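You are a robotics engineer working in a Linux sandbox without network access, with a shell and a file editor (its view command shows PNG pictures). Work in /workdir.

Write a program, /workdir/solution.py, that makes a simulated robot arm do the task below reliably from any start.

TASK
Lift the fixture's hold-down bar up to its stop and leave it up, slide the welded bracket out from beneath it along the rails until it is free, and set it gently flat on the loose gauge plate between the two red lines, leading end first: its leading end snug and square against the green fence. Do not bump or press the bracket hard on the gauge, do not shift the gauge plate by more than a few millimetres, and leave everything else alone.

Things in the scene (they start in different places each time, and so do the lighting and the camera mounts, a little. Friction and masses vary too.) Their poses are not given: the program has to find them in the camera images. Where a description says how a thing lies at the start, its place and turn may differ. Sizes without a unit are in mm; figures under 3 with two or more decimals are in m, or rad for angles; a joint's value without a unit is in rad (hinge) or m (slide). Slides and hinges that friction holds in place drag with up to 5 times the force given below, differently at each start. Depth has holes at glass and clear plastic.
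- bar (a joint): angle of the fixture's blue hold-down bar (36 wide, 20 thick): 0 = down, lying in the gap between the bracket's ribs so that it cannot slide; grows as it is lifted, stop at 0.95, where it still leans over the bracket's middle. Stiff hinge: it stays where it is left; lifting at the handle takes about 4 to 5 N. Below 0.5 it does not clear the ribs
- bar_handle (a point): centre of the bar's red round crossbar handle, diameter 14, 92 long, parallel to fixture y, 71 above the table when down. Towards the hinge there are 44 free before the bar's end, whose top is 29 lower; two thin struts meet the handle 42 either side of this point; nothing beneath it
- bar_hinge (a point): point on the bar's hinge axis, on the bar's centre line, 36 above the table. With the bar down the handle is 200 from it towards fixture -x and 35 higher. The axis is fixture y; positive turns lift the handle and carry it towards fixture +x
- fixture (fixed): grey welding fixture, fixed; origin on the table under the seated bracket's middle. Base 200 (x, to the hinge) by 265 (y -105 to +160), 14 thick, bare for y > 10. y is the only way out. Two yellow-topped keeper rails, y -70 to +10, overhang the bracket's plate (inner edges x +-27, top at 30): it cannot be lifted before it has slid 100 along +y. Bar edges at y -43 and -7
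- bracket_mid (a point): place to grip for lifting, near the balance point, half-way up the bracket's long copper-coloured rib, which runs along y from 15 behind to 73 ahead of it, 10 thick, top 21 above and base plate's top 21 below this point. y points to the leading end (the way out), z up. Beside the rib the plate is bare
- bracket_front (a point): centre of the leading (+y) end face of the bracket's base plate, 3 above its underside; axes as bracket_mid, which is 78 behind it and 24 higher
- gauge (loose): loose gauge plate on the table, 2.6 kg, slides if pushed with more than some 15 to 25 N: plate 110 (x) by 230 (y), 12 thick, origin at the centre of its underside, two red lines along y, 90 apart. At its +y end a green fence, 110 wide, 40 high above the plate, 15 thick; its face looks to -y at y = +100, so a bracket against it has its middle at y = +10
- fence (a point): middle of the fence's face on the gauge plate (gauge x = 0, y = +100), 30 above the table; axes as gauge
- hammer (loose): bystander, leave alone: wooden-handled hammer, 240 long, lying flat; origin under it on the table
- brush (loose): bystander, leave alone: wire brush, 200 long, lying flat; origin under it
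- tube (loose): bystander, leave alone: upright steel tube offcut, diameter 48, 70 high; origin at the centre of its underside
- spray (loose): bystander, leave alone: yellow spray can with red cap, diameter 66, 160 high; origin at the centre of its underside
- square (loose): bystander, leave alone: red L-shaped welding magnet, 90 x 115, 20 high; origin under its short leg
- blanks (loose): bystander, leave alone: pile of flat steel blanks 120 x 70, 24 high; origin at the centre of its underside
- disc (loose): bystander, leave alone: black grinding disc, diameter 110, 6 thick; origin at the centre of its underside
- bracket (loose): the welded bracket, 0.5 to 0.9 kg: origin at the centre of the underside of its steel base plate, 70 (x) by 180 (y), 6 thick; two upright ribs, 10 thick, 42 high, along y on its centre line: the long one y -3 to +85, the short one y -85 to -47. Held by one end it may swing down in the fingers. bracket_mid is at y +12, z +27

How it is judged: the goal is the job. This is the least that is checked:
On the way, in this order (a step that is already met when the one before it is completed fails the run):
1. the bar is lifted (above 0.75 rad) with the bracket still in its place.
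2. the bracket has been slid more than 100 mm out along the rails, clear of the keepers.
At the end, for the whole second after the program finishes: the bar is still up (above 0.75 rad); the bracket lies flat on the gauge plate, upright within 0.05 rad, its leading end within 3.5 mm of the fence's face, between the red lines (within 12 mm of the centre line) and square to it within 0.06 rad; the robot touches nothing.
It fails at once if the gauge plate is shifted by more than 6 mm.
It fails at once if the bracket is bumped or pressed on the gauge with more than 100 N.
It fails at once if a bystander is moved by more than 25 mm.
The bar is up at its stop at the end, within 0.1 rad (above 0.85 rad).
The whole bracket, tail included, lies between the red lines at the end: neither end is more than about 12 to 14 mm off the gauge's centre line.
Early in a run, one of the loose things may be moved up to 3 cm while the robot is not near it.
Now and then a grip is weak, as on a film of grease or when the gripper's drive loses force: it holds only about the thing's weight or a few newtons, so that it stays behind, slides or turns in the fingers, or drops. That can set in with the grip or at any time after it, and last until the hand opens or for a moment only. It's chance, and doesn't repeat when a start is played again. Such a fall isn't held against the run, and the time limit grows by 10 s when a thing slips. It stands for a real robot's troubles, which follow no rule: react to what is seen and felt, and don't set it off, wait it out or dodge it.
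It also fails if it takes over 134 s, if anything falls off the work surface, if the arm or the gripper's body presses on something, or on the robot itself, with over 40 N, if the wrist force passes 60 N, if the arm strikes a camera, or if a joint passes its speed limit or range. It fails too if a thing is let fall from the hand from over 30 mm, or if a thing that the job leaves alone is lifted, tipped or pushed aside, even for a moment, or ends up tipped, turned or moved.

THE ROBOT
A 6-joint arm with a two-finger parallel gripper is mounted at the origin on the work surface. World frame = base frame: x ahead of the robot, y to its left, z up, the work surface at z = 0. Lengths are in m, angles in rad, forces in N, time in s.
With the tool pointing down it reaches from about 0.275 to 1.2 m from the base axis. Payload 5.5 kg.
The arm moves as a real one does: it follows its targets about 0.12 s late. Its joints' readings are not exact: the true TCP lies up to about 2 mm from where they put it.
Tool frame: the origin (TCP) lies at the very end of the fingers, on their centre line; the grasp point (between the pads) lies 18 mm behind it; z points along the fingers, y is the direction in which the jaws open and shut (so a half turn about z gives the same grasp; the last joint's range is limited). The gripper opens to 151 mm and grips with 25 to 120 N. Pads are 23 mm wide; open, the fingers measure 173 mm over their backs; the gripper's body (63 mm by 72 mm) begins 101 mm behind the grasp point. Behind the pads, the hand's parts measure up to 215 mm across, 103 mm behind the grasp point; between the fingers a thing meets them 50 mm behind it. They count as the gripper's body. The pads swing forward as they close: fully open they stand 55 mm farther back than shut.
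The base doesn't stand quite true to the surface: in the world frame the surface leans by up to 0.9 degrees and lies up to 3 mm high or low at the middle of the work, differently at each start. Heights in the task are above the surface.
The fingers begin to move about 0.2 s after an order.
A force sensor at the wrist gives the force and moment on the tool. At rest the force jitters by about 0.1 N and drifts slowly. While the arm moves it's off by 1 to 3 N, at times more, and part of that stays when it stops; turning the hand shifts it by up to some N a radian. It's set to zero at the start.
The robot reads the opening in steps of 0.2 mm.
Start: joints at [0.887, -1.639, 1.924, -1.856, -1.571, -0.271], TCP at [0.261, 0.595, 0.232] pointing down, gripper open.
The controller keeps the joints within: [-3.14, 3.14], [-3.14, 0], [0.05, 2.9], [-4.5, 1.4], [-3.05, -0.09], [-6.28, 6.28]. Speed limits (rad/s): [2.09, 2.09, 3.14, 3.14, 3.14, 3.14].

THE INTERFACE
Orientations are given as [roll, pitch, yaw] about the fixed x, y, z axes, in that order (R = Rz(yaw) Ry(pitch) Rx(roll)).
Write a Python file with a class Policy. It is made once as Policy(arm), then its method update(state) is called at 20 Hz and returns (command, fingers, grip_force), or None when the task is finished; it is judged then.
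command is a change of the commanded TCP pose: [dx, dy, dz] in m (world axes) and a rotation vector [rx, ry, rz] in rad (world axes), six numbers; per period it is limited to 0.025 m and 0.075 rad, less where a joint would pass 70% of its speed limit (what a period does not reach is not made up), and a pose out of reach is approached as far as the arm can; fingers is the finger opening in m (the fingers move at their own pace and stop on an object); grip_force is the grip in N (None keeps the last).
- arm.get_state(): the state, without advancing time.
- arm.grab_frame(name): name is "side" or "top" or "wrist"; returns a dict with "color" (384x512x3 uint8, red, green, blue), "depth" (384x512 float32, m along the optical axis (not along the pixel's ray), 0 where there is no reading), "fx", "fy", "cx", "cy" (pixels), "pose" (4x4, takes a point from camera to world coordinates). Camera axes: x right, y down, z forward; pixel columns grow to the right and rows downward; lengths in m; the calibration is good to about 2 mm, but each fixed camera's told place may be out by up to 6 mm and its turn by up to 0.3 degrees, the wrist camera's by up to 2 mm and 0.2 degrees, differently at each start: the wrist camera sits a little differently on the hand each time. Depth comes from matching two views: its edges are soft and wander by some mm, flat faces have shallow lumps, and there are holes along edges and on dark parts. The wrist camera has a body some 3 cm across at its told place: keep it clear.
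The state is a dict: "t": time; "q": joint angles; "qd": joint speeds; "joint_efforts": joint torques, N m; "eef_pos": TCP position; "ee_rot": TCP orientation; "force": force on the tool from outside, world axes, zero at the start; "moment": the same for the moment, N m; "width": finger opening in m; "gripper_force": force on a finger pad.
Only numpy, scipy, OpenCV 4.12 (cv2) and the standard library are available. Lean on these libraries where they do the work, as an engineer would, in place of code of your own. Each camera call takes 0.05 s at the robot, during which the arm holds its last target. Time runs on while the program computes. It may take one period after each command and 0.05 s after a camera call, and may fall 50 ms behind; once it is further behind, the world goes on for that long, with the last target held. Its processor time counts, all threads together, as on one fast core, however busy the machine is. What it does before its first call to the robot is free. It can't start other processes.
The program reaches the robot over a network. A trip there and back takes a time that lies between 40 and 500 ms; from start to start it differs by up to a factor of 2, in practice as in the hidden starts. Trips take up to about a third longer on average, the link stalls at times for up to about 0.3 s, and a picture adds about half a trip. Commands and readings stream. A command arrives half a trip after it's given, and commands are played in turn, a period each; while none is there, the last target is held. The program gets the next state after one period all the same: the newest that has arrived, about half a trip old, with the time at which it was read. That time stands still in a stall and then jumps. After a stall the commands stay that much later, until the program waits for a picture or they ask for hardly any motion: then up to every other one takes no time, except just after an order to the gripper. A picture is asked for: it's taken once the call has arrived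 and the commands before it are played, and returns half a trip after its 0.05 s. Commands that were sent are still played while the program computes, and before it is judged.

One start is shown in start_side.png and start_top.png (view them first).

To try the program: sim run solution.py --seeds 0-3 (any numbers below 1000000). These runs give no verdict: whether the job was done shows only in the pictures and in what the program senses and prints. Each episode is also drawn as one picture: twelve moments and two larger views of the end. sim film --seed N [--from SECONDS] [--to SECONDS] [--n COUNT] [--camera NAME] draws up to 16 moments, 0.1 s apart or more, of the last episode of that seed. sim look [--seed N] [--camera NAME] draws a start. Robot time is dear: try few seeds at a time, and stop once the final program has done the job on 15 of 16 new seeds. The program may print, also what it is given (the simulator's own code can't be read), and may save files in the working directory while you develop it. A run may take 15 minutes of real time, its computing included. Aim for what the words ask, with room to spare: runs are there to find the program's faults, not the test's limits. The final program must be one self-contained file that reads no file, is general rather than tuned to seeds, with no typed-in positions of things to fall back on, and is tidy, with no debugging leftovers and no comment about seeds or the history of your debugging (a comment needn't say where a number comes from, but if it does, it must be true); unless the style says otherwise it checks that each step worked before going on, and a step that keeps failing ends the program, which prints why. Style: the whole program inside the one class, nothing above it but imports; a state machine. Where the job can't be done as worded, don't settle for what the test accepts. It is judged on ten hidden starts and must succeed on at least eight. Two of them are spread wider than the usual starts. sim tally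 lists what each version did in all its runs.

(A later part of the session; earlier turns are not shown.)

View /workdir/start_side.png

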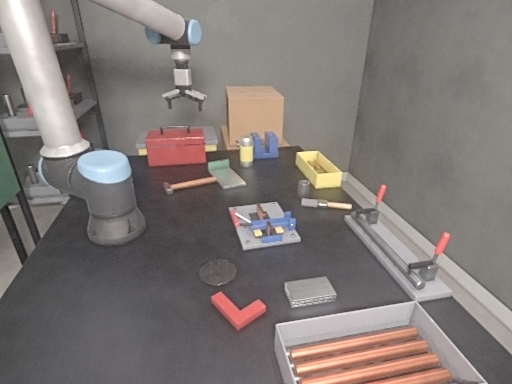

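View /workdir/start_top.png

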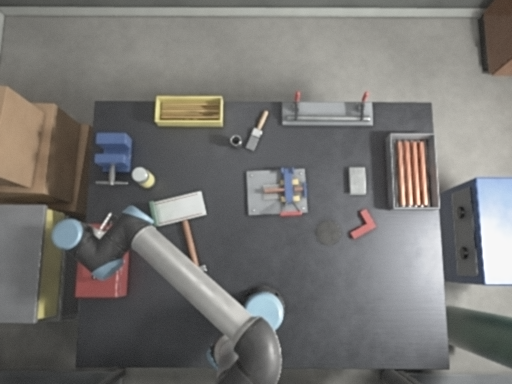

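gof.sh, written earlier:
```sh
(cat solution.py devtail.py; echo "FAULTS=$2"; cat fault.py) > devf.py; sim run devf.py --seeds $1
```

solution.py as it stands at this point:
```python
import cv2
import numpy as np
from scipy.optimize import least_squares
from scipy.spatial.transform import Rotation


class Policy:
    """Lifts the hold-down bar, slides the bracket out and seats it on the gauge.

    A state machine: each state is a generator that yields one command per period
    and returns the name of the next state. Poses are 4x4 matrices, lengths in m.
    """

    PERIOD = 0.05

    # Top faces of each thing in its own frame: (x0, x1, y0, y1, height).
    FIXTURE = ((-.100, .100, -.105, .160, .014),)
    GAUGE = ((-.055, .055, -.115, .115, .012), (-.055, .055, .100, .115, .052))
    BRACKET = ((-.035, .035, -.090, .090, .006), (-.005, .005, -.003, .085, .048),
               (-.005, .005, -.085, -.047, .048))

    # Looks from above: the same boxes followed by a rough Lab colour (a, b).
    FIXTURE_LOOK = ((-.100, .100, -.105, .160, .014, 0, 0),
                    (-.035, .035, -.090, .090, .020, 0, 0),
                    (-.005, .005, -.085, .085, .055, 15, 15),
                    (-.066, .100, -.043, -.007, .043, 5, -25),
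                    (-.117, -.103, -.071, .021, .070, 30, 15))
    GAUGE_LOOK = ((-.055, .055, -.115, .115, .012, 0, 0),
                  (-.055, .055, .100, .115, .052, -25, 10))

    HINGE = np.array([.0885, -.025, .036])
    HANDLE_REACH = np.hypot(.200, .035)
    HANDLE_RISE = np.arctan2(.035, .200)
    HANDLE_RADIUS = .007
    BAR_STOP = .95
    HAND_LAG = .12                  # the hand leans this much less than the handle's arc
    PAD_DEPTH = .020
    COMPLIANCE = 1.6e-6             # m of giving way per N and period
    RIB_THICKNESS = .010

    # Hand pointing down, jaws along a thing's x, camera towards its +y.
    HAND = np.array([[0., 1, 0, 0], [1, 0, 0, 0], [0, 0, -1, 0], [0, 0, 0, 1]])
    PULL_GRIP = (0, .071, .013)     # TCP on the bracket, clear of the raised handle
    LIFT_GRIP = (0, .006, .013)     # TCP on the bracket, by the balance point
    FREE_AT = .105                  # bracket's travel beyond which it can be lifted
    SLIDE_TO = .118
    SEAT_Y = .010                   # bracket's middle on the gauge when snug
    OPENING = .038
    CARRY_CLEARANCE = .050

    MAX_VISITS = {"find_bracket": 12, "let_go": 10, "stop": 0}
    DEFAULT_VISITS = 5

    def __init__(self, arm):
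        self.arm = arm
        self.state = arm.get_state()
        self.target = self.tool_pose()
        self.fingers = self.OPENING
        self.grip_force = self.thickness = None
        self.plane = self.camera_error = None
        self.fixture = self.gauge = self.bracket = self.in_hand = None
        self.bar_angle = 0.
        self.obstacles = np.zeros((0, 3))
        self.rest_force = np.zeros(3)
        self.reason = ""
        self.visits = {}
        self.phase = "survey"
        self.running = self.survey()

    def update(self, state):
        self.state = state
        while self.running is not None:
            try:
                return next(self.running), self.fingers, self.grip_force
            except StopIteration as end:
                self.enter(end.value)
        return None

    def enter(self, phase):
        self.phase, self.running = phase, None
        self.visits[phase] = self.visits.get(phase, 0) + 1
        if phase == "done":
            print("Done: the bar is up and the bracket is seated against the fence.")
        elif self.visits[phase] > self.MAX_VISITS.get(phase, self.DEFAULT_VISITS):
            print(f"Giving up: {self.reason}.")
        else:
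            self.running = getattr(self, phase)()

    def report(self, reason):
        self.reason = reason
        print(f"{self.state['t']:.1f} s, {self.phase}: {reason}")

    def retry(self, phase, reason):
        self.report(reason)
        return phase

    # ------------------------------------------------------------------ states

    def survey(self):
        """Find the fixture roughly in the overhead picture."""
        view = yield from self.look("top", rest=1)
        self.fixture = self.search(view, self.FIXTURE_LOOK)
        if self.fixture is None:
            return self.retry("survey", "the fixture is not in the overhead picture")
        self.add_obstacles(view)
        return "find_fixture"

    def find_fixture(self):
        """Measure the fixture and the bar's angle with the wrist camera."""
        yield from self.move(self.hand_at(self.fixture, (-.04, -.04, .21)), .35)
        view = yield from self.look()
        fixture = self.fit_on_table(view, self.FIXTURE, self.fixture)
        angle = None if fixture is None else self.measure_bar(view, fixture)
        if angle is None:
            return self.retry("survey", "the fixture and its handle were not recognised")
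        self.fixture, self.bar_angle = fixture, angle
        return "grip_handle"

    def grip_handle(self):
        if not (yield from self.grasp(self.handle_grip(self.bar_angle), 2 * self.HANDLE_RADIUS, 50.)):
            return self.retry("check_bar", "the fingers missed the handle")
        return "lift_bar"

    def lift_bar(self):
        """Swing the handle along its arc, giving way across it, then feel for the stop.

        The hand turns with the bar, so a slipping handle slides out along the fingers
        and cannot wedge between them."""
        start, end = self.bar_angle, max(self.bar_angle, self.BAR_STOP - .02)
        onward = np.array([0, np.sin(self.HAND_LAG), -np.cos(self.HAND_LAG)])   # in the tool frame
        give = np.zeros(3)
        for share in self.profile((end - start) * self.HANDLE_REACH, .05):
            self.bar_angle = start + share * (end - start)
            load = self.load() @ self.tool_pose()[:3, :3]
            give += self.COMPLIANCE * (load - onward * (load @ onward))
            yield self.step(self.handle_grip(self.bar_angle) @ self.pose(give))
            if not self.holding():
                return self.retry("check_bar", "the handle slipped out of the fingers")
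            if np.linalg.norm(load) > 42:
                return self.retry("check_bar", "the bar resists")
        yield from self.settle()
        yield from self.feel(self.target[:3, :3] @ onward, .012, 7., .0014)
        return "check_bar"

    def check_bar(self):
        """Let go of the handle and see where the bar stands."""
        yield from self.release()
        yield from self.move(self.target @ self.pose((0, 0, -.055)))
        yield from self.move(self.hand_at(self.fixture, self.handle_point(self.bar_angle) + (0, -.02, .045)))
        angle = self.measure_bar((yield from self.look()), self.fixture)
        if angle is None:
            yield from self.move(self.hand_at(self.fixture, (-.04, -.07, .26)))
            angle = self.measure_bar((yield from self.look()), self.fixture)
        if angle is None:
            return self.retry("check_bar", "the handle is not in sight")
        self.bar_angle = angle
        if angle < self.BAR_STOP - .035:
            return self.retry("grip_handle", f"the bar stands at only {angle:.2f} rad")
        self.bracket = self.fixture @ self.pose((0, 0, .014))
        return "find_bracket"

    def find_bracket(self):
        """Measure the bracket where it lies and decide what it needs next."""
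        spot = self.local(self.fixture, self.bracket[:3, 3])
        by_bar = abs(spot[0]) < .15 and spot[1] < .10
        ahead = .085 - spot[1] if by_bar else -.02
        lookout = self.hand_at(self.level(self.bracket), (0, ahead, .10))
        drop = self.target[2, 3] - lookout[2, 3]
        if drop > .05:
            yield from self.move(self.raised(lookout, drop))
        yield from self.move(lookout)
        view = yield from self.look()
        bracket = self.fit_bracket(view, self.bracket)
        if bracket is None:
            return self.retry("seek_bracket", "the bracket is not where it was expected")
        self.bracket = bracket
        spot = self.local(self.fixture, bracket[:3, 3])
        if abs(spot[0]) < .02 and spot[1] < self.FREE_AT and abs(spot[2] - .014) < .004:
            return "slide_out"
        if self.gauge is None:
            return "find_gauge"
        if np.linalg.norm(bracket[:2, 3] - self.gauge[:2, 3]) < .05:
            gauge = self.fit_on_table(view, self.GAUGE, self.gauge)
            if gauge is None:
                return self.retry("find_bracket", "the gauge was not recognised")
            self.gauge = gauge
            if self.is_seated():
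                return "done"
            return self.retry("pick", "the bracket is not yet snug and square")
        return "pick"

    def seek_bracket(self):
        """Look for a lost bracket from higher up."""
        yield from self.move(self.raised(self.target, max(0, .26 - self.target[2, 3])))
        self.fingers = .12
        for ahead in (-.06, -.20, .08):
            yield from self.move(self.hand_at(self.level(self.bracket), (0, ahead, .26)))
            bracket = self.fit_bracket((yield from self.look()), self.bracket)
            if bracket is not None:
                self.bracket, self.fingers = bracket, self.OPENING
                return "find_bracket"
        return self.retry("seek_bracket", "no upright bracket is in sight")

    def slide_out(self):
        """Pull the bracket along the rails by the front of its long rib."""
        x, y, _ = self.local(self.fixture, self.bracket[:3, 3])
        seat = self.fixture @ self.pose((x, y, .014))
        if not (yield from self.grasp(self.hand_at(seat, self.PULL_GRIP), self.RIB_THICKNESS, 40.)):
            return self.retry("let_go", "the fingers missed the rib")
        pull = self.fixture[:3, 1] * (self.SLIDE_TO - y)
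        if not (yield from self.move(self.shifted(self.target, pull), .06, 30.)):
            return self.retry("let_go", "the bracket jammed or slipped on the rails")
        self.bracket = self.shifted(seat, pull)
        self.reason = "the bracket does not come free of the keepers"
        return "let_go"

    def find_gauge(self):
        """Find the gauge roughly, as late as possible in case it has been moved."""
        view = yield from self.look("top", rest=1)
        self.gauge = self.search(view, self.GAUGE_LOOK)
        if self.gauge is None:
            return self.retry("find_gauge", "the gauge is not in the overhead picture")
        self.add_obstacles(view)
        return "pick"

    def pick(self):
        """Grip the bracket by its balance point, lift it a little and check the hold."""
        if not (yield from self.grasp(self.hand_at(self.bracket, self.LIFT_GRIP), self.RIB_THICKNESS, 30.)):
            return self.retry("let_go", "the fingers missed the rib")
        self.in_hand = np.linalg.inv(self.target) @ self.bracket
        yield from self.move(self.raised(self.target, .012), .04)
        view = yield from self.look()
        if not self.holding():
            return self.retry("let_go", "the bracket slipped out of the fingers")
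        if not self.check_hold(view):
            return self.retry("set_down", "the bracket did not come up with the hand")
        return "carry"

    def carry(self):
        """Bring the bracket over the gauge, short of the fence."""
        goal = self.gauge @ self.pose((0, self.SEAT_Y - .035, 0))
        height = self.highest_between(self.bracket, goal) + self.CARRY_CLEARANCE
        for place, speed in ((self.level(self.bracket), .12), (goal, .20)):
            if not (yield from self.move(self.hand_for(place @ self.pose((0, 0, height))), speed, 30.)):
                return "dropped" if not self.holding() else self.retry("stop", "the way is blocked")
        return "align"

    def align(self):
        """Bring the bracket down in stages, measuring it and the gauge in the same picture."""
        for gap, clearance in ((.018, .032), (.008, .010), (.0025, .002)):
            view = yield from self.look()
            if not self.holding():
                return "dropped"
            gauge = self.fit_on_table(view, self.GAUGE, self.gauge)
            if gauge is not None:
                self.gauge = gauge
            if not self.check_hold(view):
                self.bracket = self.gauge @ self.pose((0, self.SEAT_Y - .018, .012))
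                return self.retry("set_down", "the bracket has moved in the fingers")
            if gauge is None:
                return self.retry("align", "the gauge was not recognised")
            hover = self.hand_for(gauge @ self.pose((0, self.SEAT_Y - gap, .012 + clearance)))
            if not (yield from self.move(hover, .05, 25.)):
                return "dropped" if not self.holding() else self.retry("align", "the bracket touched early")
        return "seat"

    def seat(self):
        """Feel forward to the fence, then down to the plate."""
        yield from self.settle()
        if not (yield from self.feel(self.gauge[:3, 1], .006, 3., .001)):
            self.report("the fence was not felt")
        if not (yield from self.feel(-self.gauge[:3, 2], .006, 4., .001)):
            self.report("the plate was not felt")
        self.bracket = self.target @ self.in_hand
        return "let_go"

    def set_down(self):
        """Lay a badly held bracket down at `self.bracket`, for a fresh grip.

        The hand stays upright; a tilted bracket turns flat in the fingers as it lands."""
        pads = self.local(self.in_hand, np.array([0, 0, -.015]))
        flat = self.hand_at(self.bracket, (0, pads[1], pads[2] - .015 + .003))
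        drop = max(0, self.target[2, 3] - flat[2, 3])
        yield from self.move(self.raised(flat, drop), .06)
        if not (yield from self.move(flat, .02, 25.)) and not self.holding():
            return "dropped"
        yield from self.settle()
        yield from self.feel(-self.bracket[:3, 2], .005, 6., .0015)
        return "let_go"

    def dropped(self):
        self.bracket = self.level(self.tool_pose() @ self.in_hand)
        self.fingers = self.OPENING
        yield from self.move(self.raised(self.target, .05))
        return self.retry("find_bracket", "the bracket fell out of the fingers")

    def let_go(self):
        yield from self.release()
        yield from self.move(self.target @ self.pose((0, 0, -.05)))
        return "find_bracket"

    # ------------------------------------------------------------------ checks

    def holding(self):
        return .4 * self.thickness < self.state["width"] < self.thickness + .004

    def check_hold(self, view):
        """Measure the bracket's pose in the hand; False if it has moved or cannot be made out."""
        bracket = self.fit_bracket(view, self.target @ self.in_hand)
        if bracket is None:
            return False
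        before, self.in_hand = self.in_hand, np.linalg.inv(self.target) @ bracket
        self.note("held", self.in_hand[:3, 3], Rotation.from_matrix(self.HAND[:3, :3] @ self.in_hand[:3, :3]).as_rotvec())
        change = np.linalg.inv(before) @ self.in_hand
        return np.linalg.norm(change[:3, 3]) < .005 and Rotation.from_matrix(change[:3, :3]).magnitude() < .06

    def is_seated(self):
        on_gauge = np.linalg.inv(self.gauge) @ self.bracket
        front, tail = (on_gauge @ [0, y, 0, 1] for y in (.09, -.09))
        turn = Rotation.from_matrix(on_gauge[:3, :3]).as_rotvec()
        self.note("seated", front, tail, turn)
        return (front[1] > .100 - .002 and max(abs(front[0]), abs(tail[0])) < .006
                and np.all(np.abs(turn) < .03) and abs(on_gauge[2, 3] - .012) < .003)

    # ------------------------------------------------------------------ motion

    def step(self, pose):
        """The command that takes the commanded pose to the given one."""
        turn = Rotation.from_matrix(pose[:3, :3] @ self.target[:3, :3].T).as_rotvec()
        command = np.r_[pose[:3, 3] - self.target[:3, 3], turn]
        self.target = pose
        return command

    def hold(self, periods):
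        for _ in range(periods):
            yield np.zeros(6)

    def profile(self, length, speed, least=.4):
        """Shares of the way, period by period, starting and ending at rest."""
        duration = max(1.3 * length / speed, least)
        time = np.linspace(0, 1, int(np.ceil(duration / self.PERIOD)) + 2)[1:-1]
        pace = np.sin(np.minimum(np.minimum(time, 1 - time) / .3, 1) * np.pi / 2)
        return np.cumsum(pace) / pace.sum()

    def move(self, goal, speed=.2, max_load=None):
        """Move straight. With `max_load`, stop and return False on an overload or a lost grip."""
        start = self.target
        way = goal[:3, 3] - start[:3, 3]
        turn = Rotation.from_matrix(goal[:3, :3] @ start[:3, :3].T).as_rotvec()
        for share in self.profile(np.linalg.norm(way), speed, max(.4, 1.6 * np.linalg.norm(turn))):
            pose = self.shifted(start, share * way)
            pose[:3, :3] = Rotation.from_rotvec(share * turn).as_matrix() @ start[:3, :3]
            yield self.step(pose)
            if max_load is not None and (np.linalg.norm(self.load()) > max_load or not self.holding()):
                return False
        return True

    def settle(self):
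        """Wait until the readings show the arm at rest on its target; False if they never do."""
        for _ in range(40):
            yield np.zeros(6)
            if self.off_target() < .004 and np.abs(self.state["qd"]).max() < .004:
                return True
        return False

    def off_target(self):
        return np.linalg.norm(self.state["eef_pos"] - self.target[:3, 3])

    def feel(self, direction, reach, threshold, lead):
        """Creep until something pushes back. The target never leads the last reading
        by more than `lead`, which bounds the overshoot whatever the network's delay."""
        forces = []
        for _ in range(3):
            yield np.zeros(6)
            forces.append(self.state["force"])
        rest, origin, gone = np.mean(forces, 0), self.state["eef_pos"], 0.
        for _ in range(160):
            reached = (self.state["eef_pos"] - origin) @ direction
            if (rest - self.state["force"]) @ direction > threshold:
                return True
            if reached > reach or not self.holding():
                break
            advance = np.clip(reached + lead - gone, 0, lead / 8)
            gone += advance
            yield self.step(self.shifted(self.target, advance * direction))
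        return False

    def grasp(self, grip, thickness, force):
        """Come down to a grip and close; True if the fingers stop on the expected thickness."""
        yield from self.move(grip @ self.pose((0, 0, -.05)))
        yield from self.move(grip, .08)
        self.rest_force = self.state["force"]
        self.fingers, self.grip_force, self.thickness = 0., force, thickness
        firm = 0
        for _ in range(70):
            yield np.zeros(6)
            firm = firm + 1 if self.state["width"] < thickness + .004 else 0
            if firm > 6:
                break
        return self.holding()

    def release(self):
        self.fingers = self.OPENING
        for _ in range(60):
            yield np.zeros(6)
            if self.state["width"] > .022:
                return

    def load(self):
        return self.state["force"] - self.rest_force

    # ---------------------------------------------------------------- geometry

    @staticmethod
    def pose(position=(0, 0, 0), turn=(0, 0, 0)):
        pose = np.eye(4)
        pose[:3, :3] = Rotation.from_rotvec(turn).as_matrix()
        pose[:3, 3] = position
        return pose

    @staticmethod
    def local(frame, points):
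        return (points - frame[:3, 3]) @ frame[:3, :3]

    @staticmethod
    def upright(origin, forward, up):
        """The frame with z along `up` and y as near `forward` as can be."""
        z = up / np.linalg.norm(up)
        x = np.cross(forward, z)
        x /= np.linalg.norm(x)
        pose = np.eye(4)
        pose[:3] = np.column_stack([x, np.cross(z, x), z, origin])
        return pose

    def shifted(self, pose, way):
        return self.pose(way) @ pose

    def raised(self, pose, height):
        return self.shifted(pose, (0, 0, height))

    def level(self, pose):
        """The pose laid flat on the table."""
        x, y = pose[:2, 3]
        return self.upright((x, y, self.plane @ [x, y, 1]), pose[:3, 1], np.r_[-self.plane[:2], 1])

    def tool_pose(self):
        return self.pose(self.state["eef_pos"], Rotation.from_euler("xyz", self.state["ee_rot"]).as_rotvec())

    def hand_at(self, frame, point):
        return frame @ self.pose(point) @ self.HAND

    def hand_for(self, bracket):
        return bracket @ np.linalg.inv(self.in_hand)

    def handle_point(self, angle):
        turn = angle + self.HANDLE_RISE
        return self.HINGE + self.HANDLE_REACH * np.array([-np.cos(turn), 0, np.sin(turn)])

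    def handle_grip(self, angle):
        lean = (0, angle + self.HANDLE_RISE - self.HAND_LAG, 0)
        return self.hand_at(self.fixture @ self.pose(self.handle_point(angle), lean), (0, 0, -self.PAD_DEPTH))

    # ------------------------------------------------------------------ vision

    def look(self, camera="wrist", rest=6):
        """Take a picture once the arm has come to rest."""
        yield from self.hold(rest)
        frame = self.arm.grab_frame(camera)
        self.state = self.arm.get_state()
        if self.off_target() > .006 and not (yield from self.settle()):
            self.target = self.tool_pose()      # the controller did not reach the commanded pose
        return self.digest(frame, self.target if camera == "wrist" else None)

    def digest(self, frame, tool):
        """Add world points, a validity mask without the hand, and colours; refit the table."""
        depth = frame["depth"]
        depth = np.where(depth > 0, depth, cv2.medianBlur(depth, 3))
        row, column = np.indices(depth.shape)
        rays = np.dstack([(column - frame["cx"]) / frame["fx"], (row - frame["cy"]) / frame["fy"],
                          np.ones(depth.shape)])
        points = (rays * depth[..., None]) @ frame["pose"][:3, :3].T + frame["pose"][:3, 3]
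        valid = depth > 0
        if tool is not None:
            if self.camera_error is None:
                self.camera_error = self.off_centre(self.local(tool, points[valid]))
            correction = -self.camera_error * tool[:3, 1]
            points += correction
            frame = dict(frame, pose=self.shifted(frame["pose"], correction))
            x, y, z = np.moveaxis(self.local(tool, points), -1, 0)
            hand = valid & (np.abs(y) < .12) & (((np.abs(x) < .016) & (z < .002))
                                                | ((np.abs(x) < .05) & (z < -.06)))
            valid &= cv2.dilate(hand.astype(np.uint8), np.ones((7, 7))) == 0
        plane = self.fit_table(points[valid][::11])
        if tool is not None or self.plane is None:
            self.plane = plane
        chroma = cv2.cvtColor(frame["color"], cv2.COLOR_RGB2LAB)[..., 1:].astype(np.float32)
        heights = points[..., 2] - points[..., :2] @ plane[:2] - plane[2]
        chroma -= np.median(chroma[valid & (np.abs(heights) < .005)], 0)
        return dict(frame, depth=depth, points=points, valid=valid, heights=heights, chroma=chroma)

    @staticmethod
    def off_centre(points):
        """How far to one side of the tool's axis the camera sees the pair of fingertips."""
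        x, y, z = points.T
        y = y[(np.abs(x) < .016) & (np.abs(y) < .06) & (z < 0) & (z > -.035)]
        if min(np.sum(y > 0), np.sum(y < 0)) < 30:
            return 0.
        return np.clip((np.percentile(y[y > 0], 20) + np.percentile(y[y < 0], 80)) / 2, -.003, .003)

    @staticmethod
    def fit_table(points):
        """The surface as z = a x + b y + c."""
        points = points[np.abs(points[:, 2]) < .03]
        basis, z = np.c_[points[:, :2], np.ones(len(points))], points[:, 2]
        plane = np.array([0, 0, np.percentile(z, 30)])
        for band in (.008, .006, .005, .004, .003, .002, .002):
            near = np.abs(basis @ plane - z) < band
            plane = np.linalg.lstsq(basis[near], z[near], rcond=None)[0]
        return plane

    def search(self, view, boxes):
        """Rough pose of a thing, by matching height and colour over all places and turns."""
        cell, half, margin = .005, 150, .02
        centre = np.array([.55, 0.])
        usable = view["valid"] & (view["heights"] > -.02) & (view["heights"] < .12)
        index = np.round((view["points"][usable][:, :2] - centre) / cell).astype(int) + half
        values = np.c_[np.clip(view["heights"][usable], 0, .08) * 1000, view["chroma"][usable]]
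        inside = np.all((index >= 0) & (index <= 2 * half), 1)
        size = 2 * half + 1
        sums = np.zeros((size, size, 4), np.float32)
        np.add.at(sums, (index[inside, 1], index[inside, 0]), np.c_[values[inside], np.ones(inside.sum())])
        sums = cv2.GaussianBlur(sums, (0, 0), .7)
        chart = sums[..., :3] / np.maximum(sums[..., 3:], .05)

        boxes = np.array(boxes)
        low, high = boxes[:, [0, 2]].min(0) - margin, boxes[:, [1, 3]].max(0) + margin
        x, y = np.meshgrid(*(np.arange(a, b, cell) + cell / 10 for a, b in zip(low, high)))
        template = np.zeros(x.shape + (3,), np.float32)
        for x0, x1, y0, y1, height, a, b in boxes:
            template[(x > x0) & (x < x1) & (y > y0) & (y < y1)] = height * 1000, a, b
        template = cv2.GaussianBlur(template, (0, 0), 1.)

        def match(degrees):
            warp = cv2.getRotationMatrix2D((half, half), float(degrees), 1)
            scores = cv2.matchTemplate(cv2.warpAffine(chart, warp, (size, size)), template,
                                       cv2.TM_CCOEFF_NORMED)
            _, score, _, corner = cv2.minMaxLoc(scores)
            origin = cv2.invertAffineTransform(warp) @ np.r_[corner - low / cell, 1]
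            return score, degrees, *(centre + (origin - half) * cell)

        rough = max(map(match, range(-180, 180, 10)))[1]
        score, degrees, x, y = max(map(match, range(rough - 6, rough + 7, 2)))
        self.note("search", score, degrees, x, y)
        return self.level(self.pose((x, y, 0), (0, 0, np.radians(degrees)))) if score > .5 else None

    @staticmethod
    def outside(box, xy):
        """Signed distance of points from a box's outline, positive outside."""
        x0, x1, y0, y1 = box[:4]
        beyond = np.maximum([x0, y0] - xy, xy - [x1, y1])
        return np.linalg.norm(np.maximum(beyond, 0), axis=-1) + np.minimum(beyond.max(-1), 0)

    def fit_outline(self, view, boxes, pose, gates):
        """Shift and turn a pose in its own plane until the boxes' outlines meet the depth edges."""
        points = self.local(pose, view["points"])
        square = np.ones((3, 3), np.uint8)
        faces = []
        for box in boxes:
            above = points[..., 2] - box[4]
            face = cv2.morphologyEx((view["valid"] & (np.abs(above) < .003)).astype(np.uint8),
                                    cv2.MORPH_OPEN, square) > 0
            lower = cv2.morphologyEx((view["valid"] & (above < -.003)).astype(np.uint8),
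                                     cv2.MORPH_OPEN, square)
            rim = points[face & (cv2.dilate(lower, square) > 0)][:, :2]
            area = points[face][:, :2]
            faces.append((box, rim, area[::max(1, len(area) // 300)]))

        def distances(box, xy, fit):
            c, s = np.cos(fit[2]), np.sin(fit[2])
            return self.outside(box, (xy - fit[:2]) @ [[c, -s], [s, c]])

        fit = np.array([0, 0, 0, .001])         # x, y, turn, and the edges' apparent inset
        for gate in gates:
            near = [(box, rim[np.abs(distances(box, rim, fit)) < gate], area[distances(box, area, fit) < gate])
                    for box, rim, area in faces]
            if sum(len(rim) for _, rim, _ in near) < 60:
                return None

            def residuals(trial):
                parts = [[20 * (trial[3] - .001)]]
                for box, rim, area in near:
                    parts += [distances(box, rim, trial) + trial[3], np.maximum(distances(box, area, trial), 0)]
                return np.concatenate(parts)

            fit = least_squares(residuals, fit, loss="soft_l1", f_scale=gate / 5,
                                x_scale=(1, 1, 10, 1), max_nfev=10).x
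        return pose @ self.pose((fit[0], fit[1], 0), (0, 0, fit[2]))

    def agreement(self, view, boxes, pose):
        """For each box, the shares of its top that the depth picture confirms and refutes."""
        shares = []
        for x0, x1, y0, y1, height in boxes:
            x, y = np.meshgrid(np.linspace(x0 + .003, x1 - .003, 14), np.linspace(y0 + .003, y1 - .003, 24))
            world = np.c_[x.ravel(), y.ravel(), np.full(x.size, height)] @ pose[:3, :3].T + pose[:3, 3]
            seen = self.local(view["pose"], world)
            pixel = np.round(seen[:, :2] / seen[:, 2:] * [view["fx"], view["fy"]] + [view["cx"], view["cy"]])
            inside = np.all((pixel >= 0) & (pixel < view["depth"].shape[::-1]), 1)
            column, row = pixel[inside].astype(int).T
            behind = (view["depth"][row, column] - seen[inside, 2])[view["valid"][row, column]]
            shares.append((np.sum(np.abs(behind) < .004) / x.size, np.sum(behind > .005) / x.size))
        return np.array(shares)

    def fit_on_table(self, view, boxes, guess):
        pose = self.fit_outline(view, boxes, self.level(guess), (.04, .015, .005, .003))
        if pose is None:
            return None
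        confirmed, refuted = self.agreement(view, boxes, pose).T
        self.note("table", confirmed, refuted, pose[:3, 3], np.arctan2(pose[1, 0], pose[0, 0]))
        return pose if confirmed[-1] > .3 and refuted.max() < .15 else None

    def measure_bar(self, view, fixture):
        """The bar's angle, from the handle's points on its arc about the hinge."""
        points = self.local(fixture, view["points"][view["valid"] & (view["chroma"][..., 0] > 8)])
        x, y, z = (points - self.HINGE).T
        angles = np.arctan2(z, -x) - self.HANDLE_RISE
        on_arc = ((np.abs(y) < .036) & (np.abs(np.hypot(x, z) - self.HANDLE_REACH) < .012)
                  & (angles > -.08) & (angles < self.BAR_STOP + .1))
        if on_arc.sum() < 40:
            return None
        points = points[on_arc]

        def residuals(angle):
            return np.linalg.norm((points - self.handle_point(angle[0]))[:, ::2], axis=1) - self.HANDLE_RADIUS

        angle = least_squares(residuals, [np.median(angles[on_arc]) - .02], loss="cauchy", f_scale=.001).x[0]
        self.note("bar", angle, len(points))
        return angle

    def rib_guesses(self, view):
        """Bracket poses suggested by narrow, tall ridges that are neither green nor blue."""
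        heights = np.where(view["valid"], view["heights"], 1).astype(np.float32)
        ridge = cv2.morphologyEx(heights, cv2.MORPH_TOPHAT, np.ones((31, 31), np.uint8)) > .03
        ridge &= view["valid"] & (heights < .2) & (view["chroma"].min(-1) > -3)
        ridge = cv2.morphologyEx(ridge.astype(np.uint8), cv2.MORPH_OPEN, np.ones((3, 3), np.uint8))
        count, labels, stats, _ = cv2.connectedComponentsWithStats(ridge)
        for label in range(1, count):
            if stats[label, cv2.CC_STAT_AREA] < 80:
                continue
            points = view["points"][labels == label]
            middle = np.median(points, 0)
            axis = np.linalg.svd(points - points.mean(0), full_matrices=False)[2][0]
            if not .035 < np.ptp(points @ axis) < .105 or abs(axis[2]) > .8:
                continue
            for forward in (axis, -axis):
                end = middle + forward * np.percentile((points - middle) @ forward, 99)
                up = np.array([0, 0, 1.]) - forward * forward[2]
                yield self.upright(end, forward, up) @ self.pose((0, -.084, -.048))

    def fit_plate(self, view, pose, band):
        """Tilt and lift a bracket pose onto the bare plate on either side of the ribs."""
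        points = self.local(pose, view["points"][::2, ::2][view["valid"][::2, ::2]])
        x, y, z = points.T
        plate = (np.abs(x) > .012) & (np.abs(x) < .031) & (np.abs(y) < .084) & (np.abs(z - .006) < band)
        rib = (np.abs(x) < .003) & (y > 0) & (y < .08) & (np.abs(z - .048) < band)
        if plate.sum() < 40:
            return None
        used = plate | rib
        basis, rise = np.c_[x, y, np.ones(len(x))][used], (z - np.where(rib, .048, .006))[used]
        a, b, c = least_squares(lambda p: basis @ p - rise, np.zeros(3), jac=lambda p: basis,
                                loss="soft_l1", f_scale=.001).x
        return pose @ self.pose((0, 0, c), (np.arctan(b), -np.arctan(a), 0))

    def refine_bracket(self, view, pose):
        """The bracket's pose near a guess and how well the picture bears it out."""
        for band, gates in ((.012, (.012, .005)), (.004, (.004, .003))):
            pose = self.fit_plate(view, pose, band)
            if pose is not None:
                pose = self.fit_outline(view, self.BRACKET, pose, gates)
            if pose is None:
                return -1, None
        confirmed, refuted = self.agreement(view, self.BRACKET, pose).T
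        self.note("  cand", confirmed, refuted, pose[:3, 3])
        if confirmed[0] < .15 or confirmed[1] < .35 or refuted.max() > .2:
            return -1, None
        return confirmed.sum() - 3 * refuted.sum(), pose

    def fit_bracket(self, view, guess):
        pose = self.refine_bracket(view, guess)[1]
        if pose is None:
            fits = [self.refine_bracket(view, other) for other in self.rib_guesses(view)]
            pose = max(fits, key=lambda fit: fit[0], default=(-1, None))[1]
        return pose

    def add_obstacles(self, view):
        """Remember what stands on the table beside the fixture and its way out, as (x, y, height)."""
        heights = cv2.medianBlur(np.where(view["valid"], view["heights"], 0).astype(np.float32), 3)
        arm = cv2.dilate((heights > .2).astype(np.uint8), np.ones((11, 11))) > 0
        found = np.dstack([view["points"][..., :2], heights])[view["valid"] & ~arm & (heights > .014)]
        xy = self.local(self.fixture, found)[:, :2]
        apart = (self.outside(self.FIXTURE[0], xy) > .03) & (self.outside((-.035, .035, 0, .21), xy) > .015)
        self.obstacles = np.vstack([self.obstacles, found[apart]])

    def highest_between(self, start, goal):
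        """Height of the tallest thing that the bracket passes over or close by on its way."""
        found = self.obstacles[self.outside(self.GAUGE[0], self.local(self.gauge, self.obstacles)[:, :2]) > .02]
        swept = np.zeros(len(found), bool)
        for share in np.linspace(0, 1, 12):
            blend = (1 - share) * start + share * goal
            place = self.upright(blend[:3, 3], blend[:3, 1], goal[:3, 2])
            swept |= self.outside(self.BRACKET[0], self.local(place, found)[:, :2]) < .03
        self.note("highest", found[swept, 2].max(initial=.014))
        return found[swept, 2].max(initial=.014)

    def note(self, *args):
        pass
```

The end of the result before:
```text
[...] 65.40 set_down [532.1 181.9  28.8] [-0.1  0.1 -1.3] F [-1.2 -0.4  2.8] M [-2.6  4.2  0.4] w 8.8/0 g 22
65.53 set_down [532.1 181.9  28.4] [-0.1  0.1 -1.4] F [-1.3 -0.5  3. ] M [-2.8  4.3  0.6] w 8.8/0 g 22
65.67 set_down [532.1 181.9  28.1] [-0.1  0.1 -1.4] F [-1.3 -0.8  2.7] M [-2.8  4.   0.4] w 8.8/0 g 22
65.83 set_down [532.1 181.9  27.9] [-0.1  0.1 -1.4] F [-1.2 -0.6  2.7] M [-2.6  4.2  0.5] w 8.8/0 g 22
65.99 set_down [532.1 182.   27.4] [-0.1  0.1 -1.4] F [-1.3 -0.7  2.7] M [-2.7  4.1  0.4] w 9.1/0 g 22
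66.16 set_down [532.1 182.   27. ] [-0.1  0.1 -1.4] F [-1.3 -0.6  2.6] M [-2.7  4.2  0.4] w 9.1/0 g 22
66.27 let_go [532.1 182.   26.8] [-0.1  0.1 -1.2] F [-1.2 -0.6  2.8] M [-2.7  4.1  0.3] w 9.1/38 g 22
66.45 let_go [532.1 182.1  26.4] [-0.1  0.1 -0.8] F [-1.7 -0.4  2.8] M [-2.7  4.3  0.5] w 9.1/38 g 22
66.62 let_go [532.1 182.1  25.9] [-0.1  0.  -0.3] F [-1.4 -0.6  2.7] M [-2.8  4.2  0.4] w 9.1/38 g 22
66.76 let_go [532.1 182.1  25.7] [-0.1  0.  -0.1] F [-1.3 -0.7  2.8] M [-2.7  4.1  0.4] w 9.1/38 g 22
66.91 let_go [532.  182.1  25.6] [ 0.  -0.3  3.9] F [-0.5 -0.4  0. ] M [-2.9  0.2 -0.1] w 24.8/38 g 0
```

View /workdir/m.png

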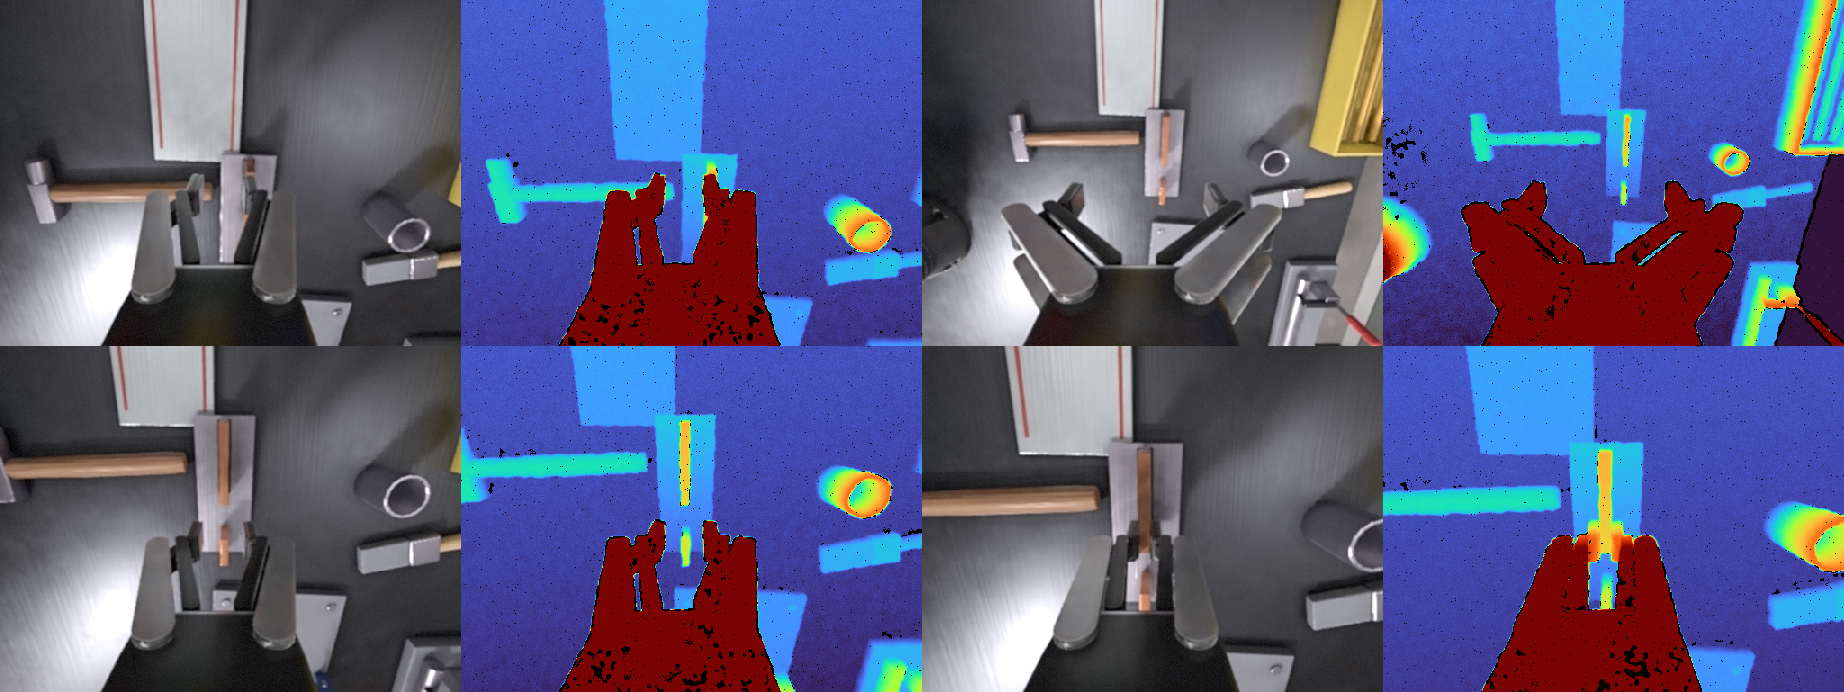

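```bash
cd /workdir; python3 - <<'E'
import re
s=open('solution.py').read()
def rep(a,b):
    global s
    assert s.count(a)==1,(a,s.count(a)); s=s.replace(a,b)
def block(a,b,new):
    global s
    i=s.index(a);j=s.index(b);s=s[:i]+new+s[j:]
s=s[:s.index("\n    def note(")]
s=re.sub(r'\n *self\.note\(.*','',s)
rep('''        yield from self.move(self.hand_at(self.fixture, (-.04, -.04, .21)), .35)
''','''        start = self.target
        yield from self.move(self.hand_at(self.fixture, (-.04, -.04, .21)), .35)
''')
rep('''            return self.retry("survey", "the fixture and''','''            yield from self.move(start, .35)
            return self.retry("survey", "the fixture and''')
rep('''        if not self.check_hold(view):
            return self.retry("set_down", "the bracket did not come up with the hand")
        return "carry"
''','''        if self.check_hold(view):
            return "carry"
        if self.coincide(self.bracket, self.target @ self.in_hand, .002, .02):
            return self.retry("let_go", "the bracket did not come up with the hand")
        return self.retry("set_down", "the bracket has moved in the fingers")
''')
rep('''        change = np.linalg.inv(before) @ self.in_hand
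        return np.linalg.norm(change[:3, 3]) < .005 and Rotation.from_matrix(change[:3, :3]).magnitude() < .06
''','''        return self.coincide(before, self.in_hand, .005, .06)
''')
rep('''    def shifted(self''','''    @staticmethod
    def coincide(first, second, distance, angle):
        change = np.linalg.inv(first) @ second
        return np.linalg.norm(change[:3, 3]) < distance and Rotation.from_matrix(change[:3, :3]).magnitude() < angle

    def shifted(self''')
rep('''        """Bring the bracket down in stages, measuring it and the gauge in the same picture."""
        for gap, clearance in ((.018, .032)''','''        """Bring the bracket down in stages, measuring it and the gauge in the same picture.

        The first stage ends where shut fingers would meet the rib of a fallen bracket."""
        for gap, clearance in ((.018, .033)''')
rep('''            if gauge is None:
                return self.retry("align", "the gauge was not recognised")
''','''            if gauge is None:
                yield from self.move(self.raised(self.target, .03), .1)
                return self.retry("align", "the gauge was not recognised")
''')
block('''        pads = self.local(self.in_hand''','''    def let_go(''','''        _, along, above = self.local(self.in_hand, np.array([0, 0, -.015])) - (0, 0, .015)
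        start = self.local(self.bracket, self.target[:3, 3])[2]
        # Pause level with the rib's top: if the bracket has fallen, shut fingers must go no lower.
        for height, speed in ((start, .06), (max(.047, above), .04), (above + .003, .02)):
            lower = self.hand_at(self.bracket, (0, along, min(start, height)))
            arrived = yield from self.move(lower, speed, 25.)
            yield from self.settle()
            if not self.holding():
                return "dropped"
            if not arrived:
                return "let_go"
        yield from self.feel(-self.bracket[:3, 2], .004, 4., .0015)
        return "let_go"

    def dropped(self):
        self.bracket = self.level(self.tool_pose() @ self.in_hand)
        return self.retry("seek_bracket", "the bracket fell out of the fingers")
        yield

''')
rep('''    def dropped(self):
        self.bracket = self.level(self.tool_pose() @ self.in_hand)
        return self.retry("seek_bracket", "the bracket fell out of the fingers")
        yield
''','''    def dropped(self):
        """Note where the bracket was lost and rise clear of it."""
        self.bracket = self.level(self.tool_pose() @ self.in_hand)
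        self.fingers = self.OPENING
        yield from self.move(self.raised(self.target, .03))
        return self.retry("seek_bracket", "the bracket fell out of the fingers")
''')
rep('''        yield from self.move(self.raised(self.target, max(0, .26 - self.target[2, 3])))
        self.fingers = .12
        for ahead in (-.06, -.20, .08):
''','''        yield from self.move(self.raised(self.target, max(0, .26 - self.target[2, 3])), .3)
        self.fingers = .12
        for ahead in (-.08, -.22, .06):
''')
rep('''                yield self.upright(end, forward, up) @ self.pose((0, -.084, -.048))
''','''                yield self.upright(end, forward, up) @ self.pose(turn=(0, roll, 0)) @ self.pose((0, -.084, -.048))
''')
rep("def rib_guesses(self, view):","def rib_guesses(self, view, roll):")
block("    def fit_bracket(","    def add_obstacles(",'''    def fit_bracket(self, view, guess):
        """The bracket's pose: near the guess, or else anywhere in view, level or leaning."""
        pose = self.refine_bracket(view, guess)[1]
        for roll in (0, .3, -.3):
            if pose is None:
                fits = [self.refine_bracket(view, other) for other in self.rib_guesses(view, roll)]
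                pose = max(fits, key=lambda fit: fit[0], default=(-1, None))[1]
        return pose

''')
rep("front[1] > .100 - .002 ","front[1] > .100 - .0015 ")
open('solution.py','w').write(s)
open('devtail.py','a').write('''    def search(s,v,b):
        r=super().search(v,b); s.note('search',None if r is None else (r[:2,3],np.arctan2(r[1,0],r[0,0]).round(3))); return r
    def fit_on_table(s,v,b,g):
        r=super().fit_on_table(v,b,g); s.note('table',None if r is None else r[:2,3],None if r is None else np.arctan2(r[1,0],r[0,0])); return r
    def measure_bar(s,v,f):
        r=super().measure_bar(v,f); s.note('bar',r); return r
    def check_hold(s,v):
        r=super().check_hold(v); s.note('held',r,s.in_hand[:3,3],Rotation.from_matrix(s.HAND[:3,:3]@s.in_hand[:3,:3]).as_rotvec()); return r
    def highest_between(s,a,b):
        r=super().highest_between(a,b); s.note('highest',r); return r
    def is_seated(s):
        G=np.linalg.inv(s.gauge)@s.bracket; s.note('seated',G[:3,3],Rotation.from_matrix(G[:3,:3]).as_rotvec()); return super().is_seated()
''')
E
bash gof.sh 6 "[('align',24,29,.0115)]"
```

```text
seed 6: ran (72.47 s, 2.42 s of it while the program computed)
  peaks (forces smoothed over 0.04 s; joint_speed as a share of its limit): {'wrist_N': 27.86, 'joint_speed': 0.37}
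  printed:
    ID 218488
        search (array([ 0.5685, -0.1494]), np.float64(0.209))
    0.6 -> find_fixture
        table [ 0.564  -0.1445] 0.1464
        bar 0.0366
    5.7 -> grip_handle
    8.7 -> lift_bar
    17.7 -> check_bar
        bar 0.9486
    21.7 -> find_bracket
    24.8 -> slide_out
    29.9 -> let_go
    31.3 -> find_bracket
    33.0 -> find_gauge
        search (array([0.5824, 0.3329]), np.float64(0.454))
    34.0 -> pick
        held True [-0.0053 -0.0007  0.0136] [ 0.0011  0.0007 -0.    ]
    38.8 -> carry
        highest 0.036
    41.9 -> align
        table [0.5872 0.332 ] 0.4694
        held True [-0.0053 -0.0009  0.0138] [ 0.0008  0.0021 -0.0006]
    INJECT align
        table [0.5871 0.3324] 0.4753
        held False [-0.0052 -0.      0.0467] [-0.0021  0.0028  0.0004]
    45.5 s, align: the bracket has moved in the fingers
    45.5 -> set_down
    48.2 -> let_go
    49.4 -> find_bracket
        table [0.5873 0.3319] 0.4742
        seated [ 0.0013 -0.0086  0.0119] [-0.0004 -0.001  -0.001 ]
    50.9 s, find_bracket: the bracket is not yet snug and square
    50.9 -> pick
        held True [-0.0053 -0.0008  0.0136] [0.0015 0.0025 0.0007]
    55.1 -> carry
        highest 0.014
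    56.1 -> align
        table [0.5875 0.3319] 0.4747
        held True [-0.0052 -0.0008  0.0136] [ 0.0009  0.001  -0.001 ]
        table [0.5871 0.3325] 0.4744
        held True [-0.0054 -0.0009  0.0136] [0.0011 0.0009 0.0013]
        table [0.587  0.3325] 0.4731
        held True [-0.0055 -0.0008  0.0136] [0.0007 0.0006 0.002 ]
    61.6 -> seat
    67.9 -> let_go
    69.3 -> find_bracket
        table [0.5869 0.3324] 0.472
        seated [0.0011 0.0098 0.0119] [-0.0007 -0.0011  0.0028]
    70.7 -> done
    Done: the bar is up and the bracket is seated against the fence.
seed 6 drawn, picture: /workdir/pics/film_18_6.png
1 run
```

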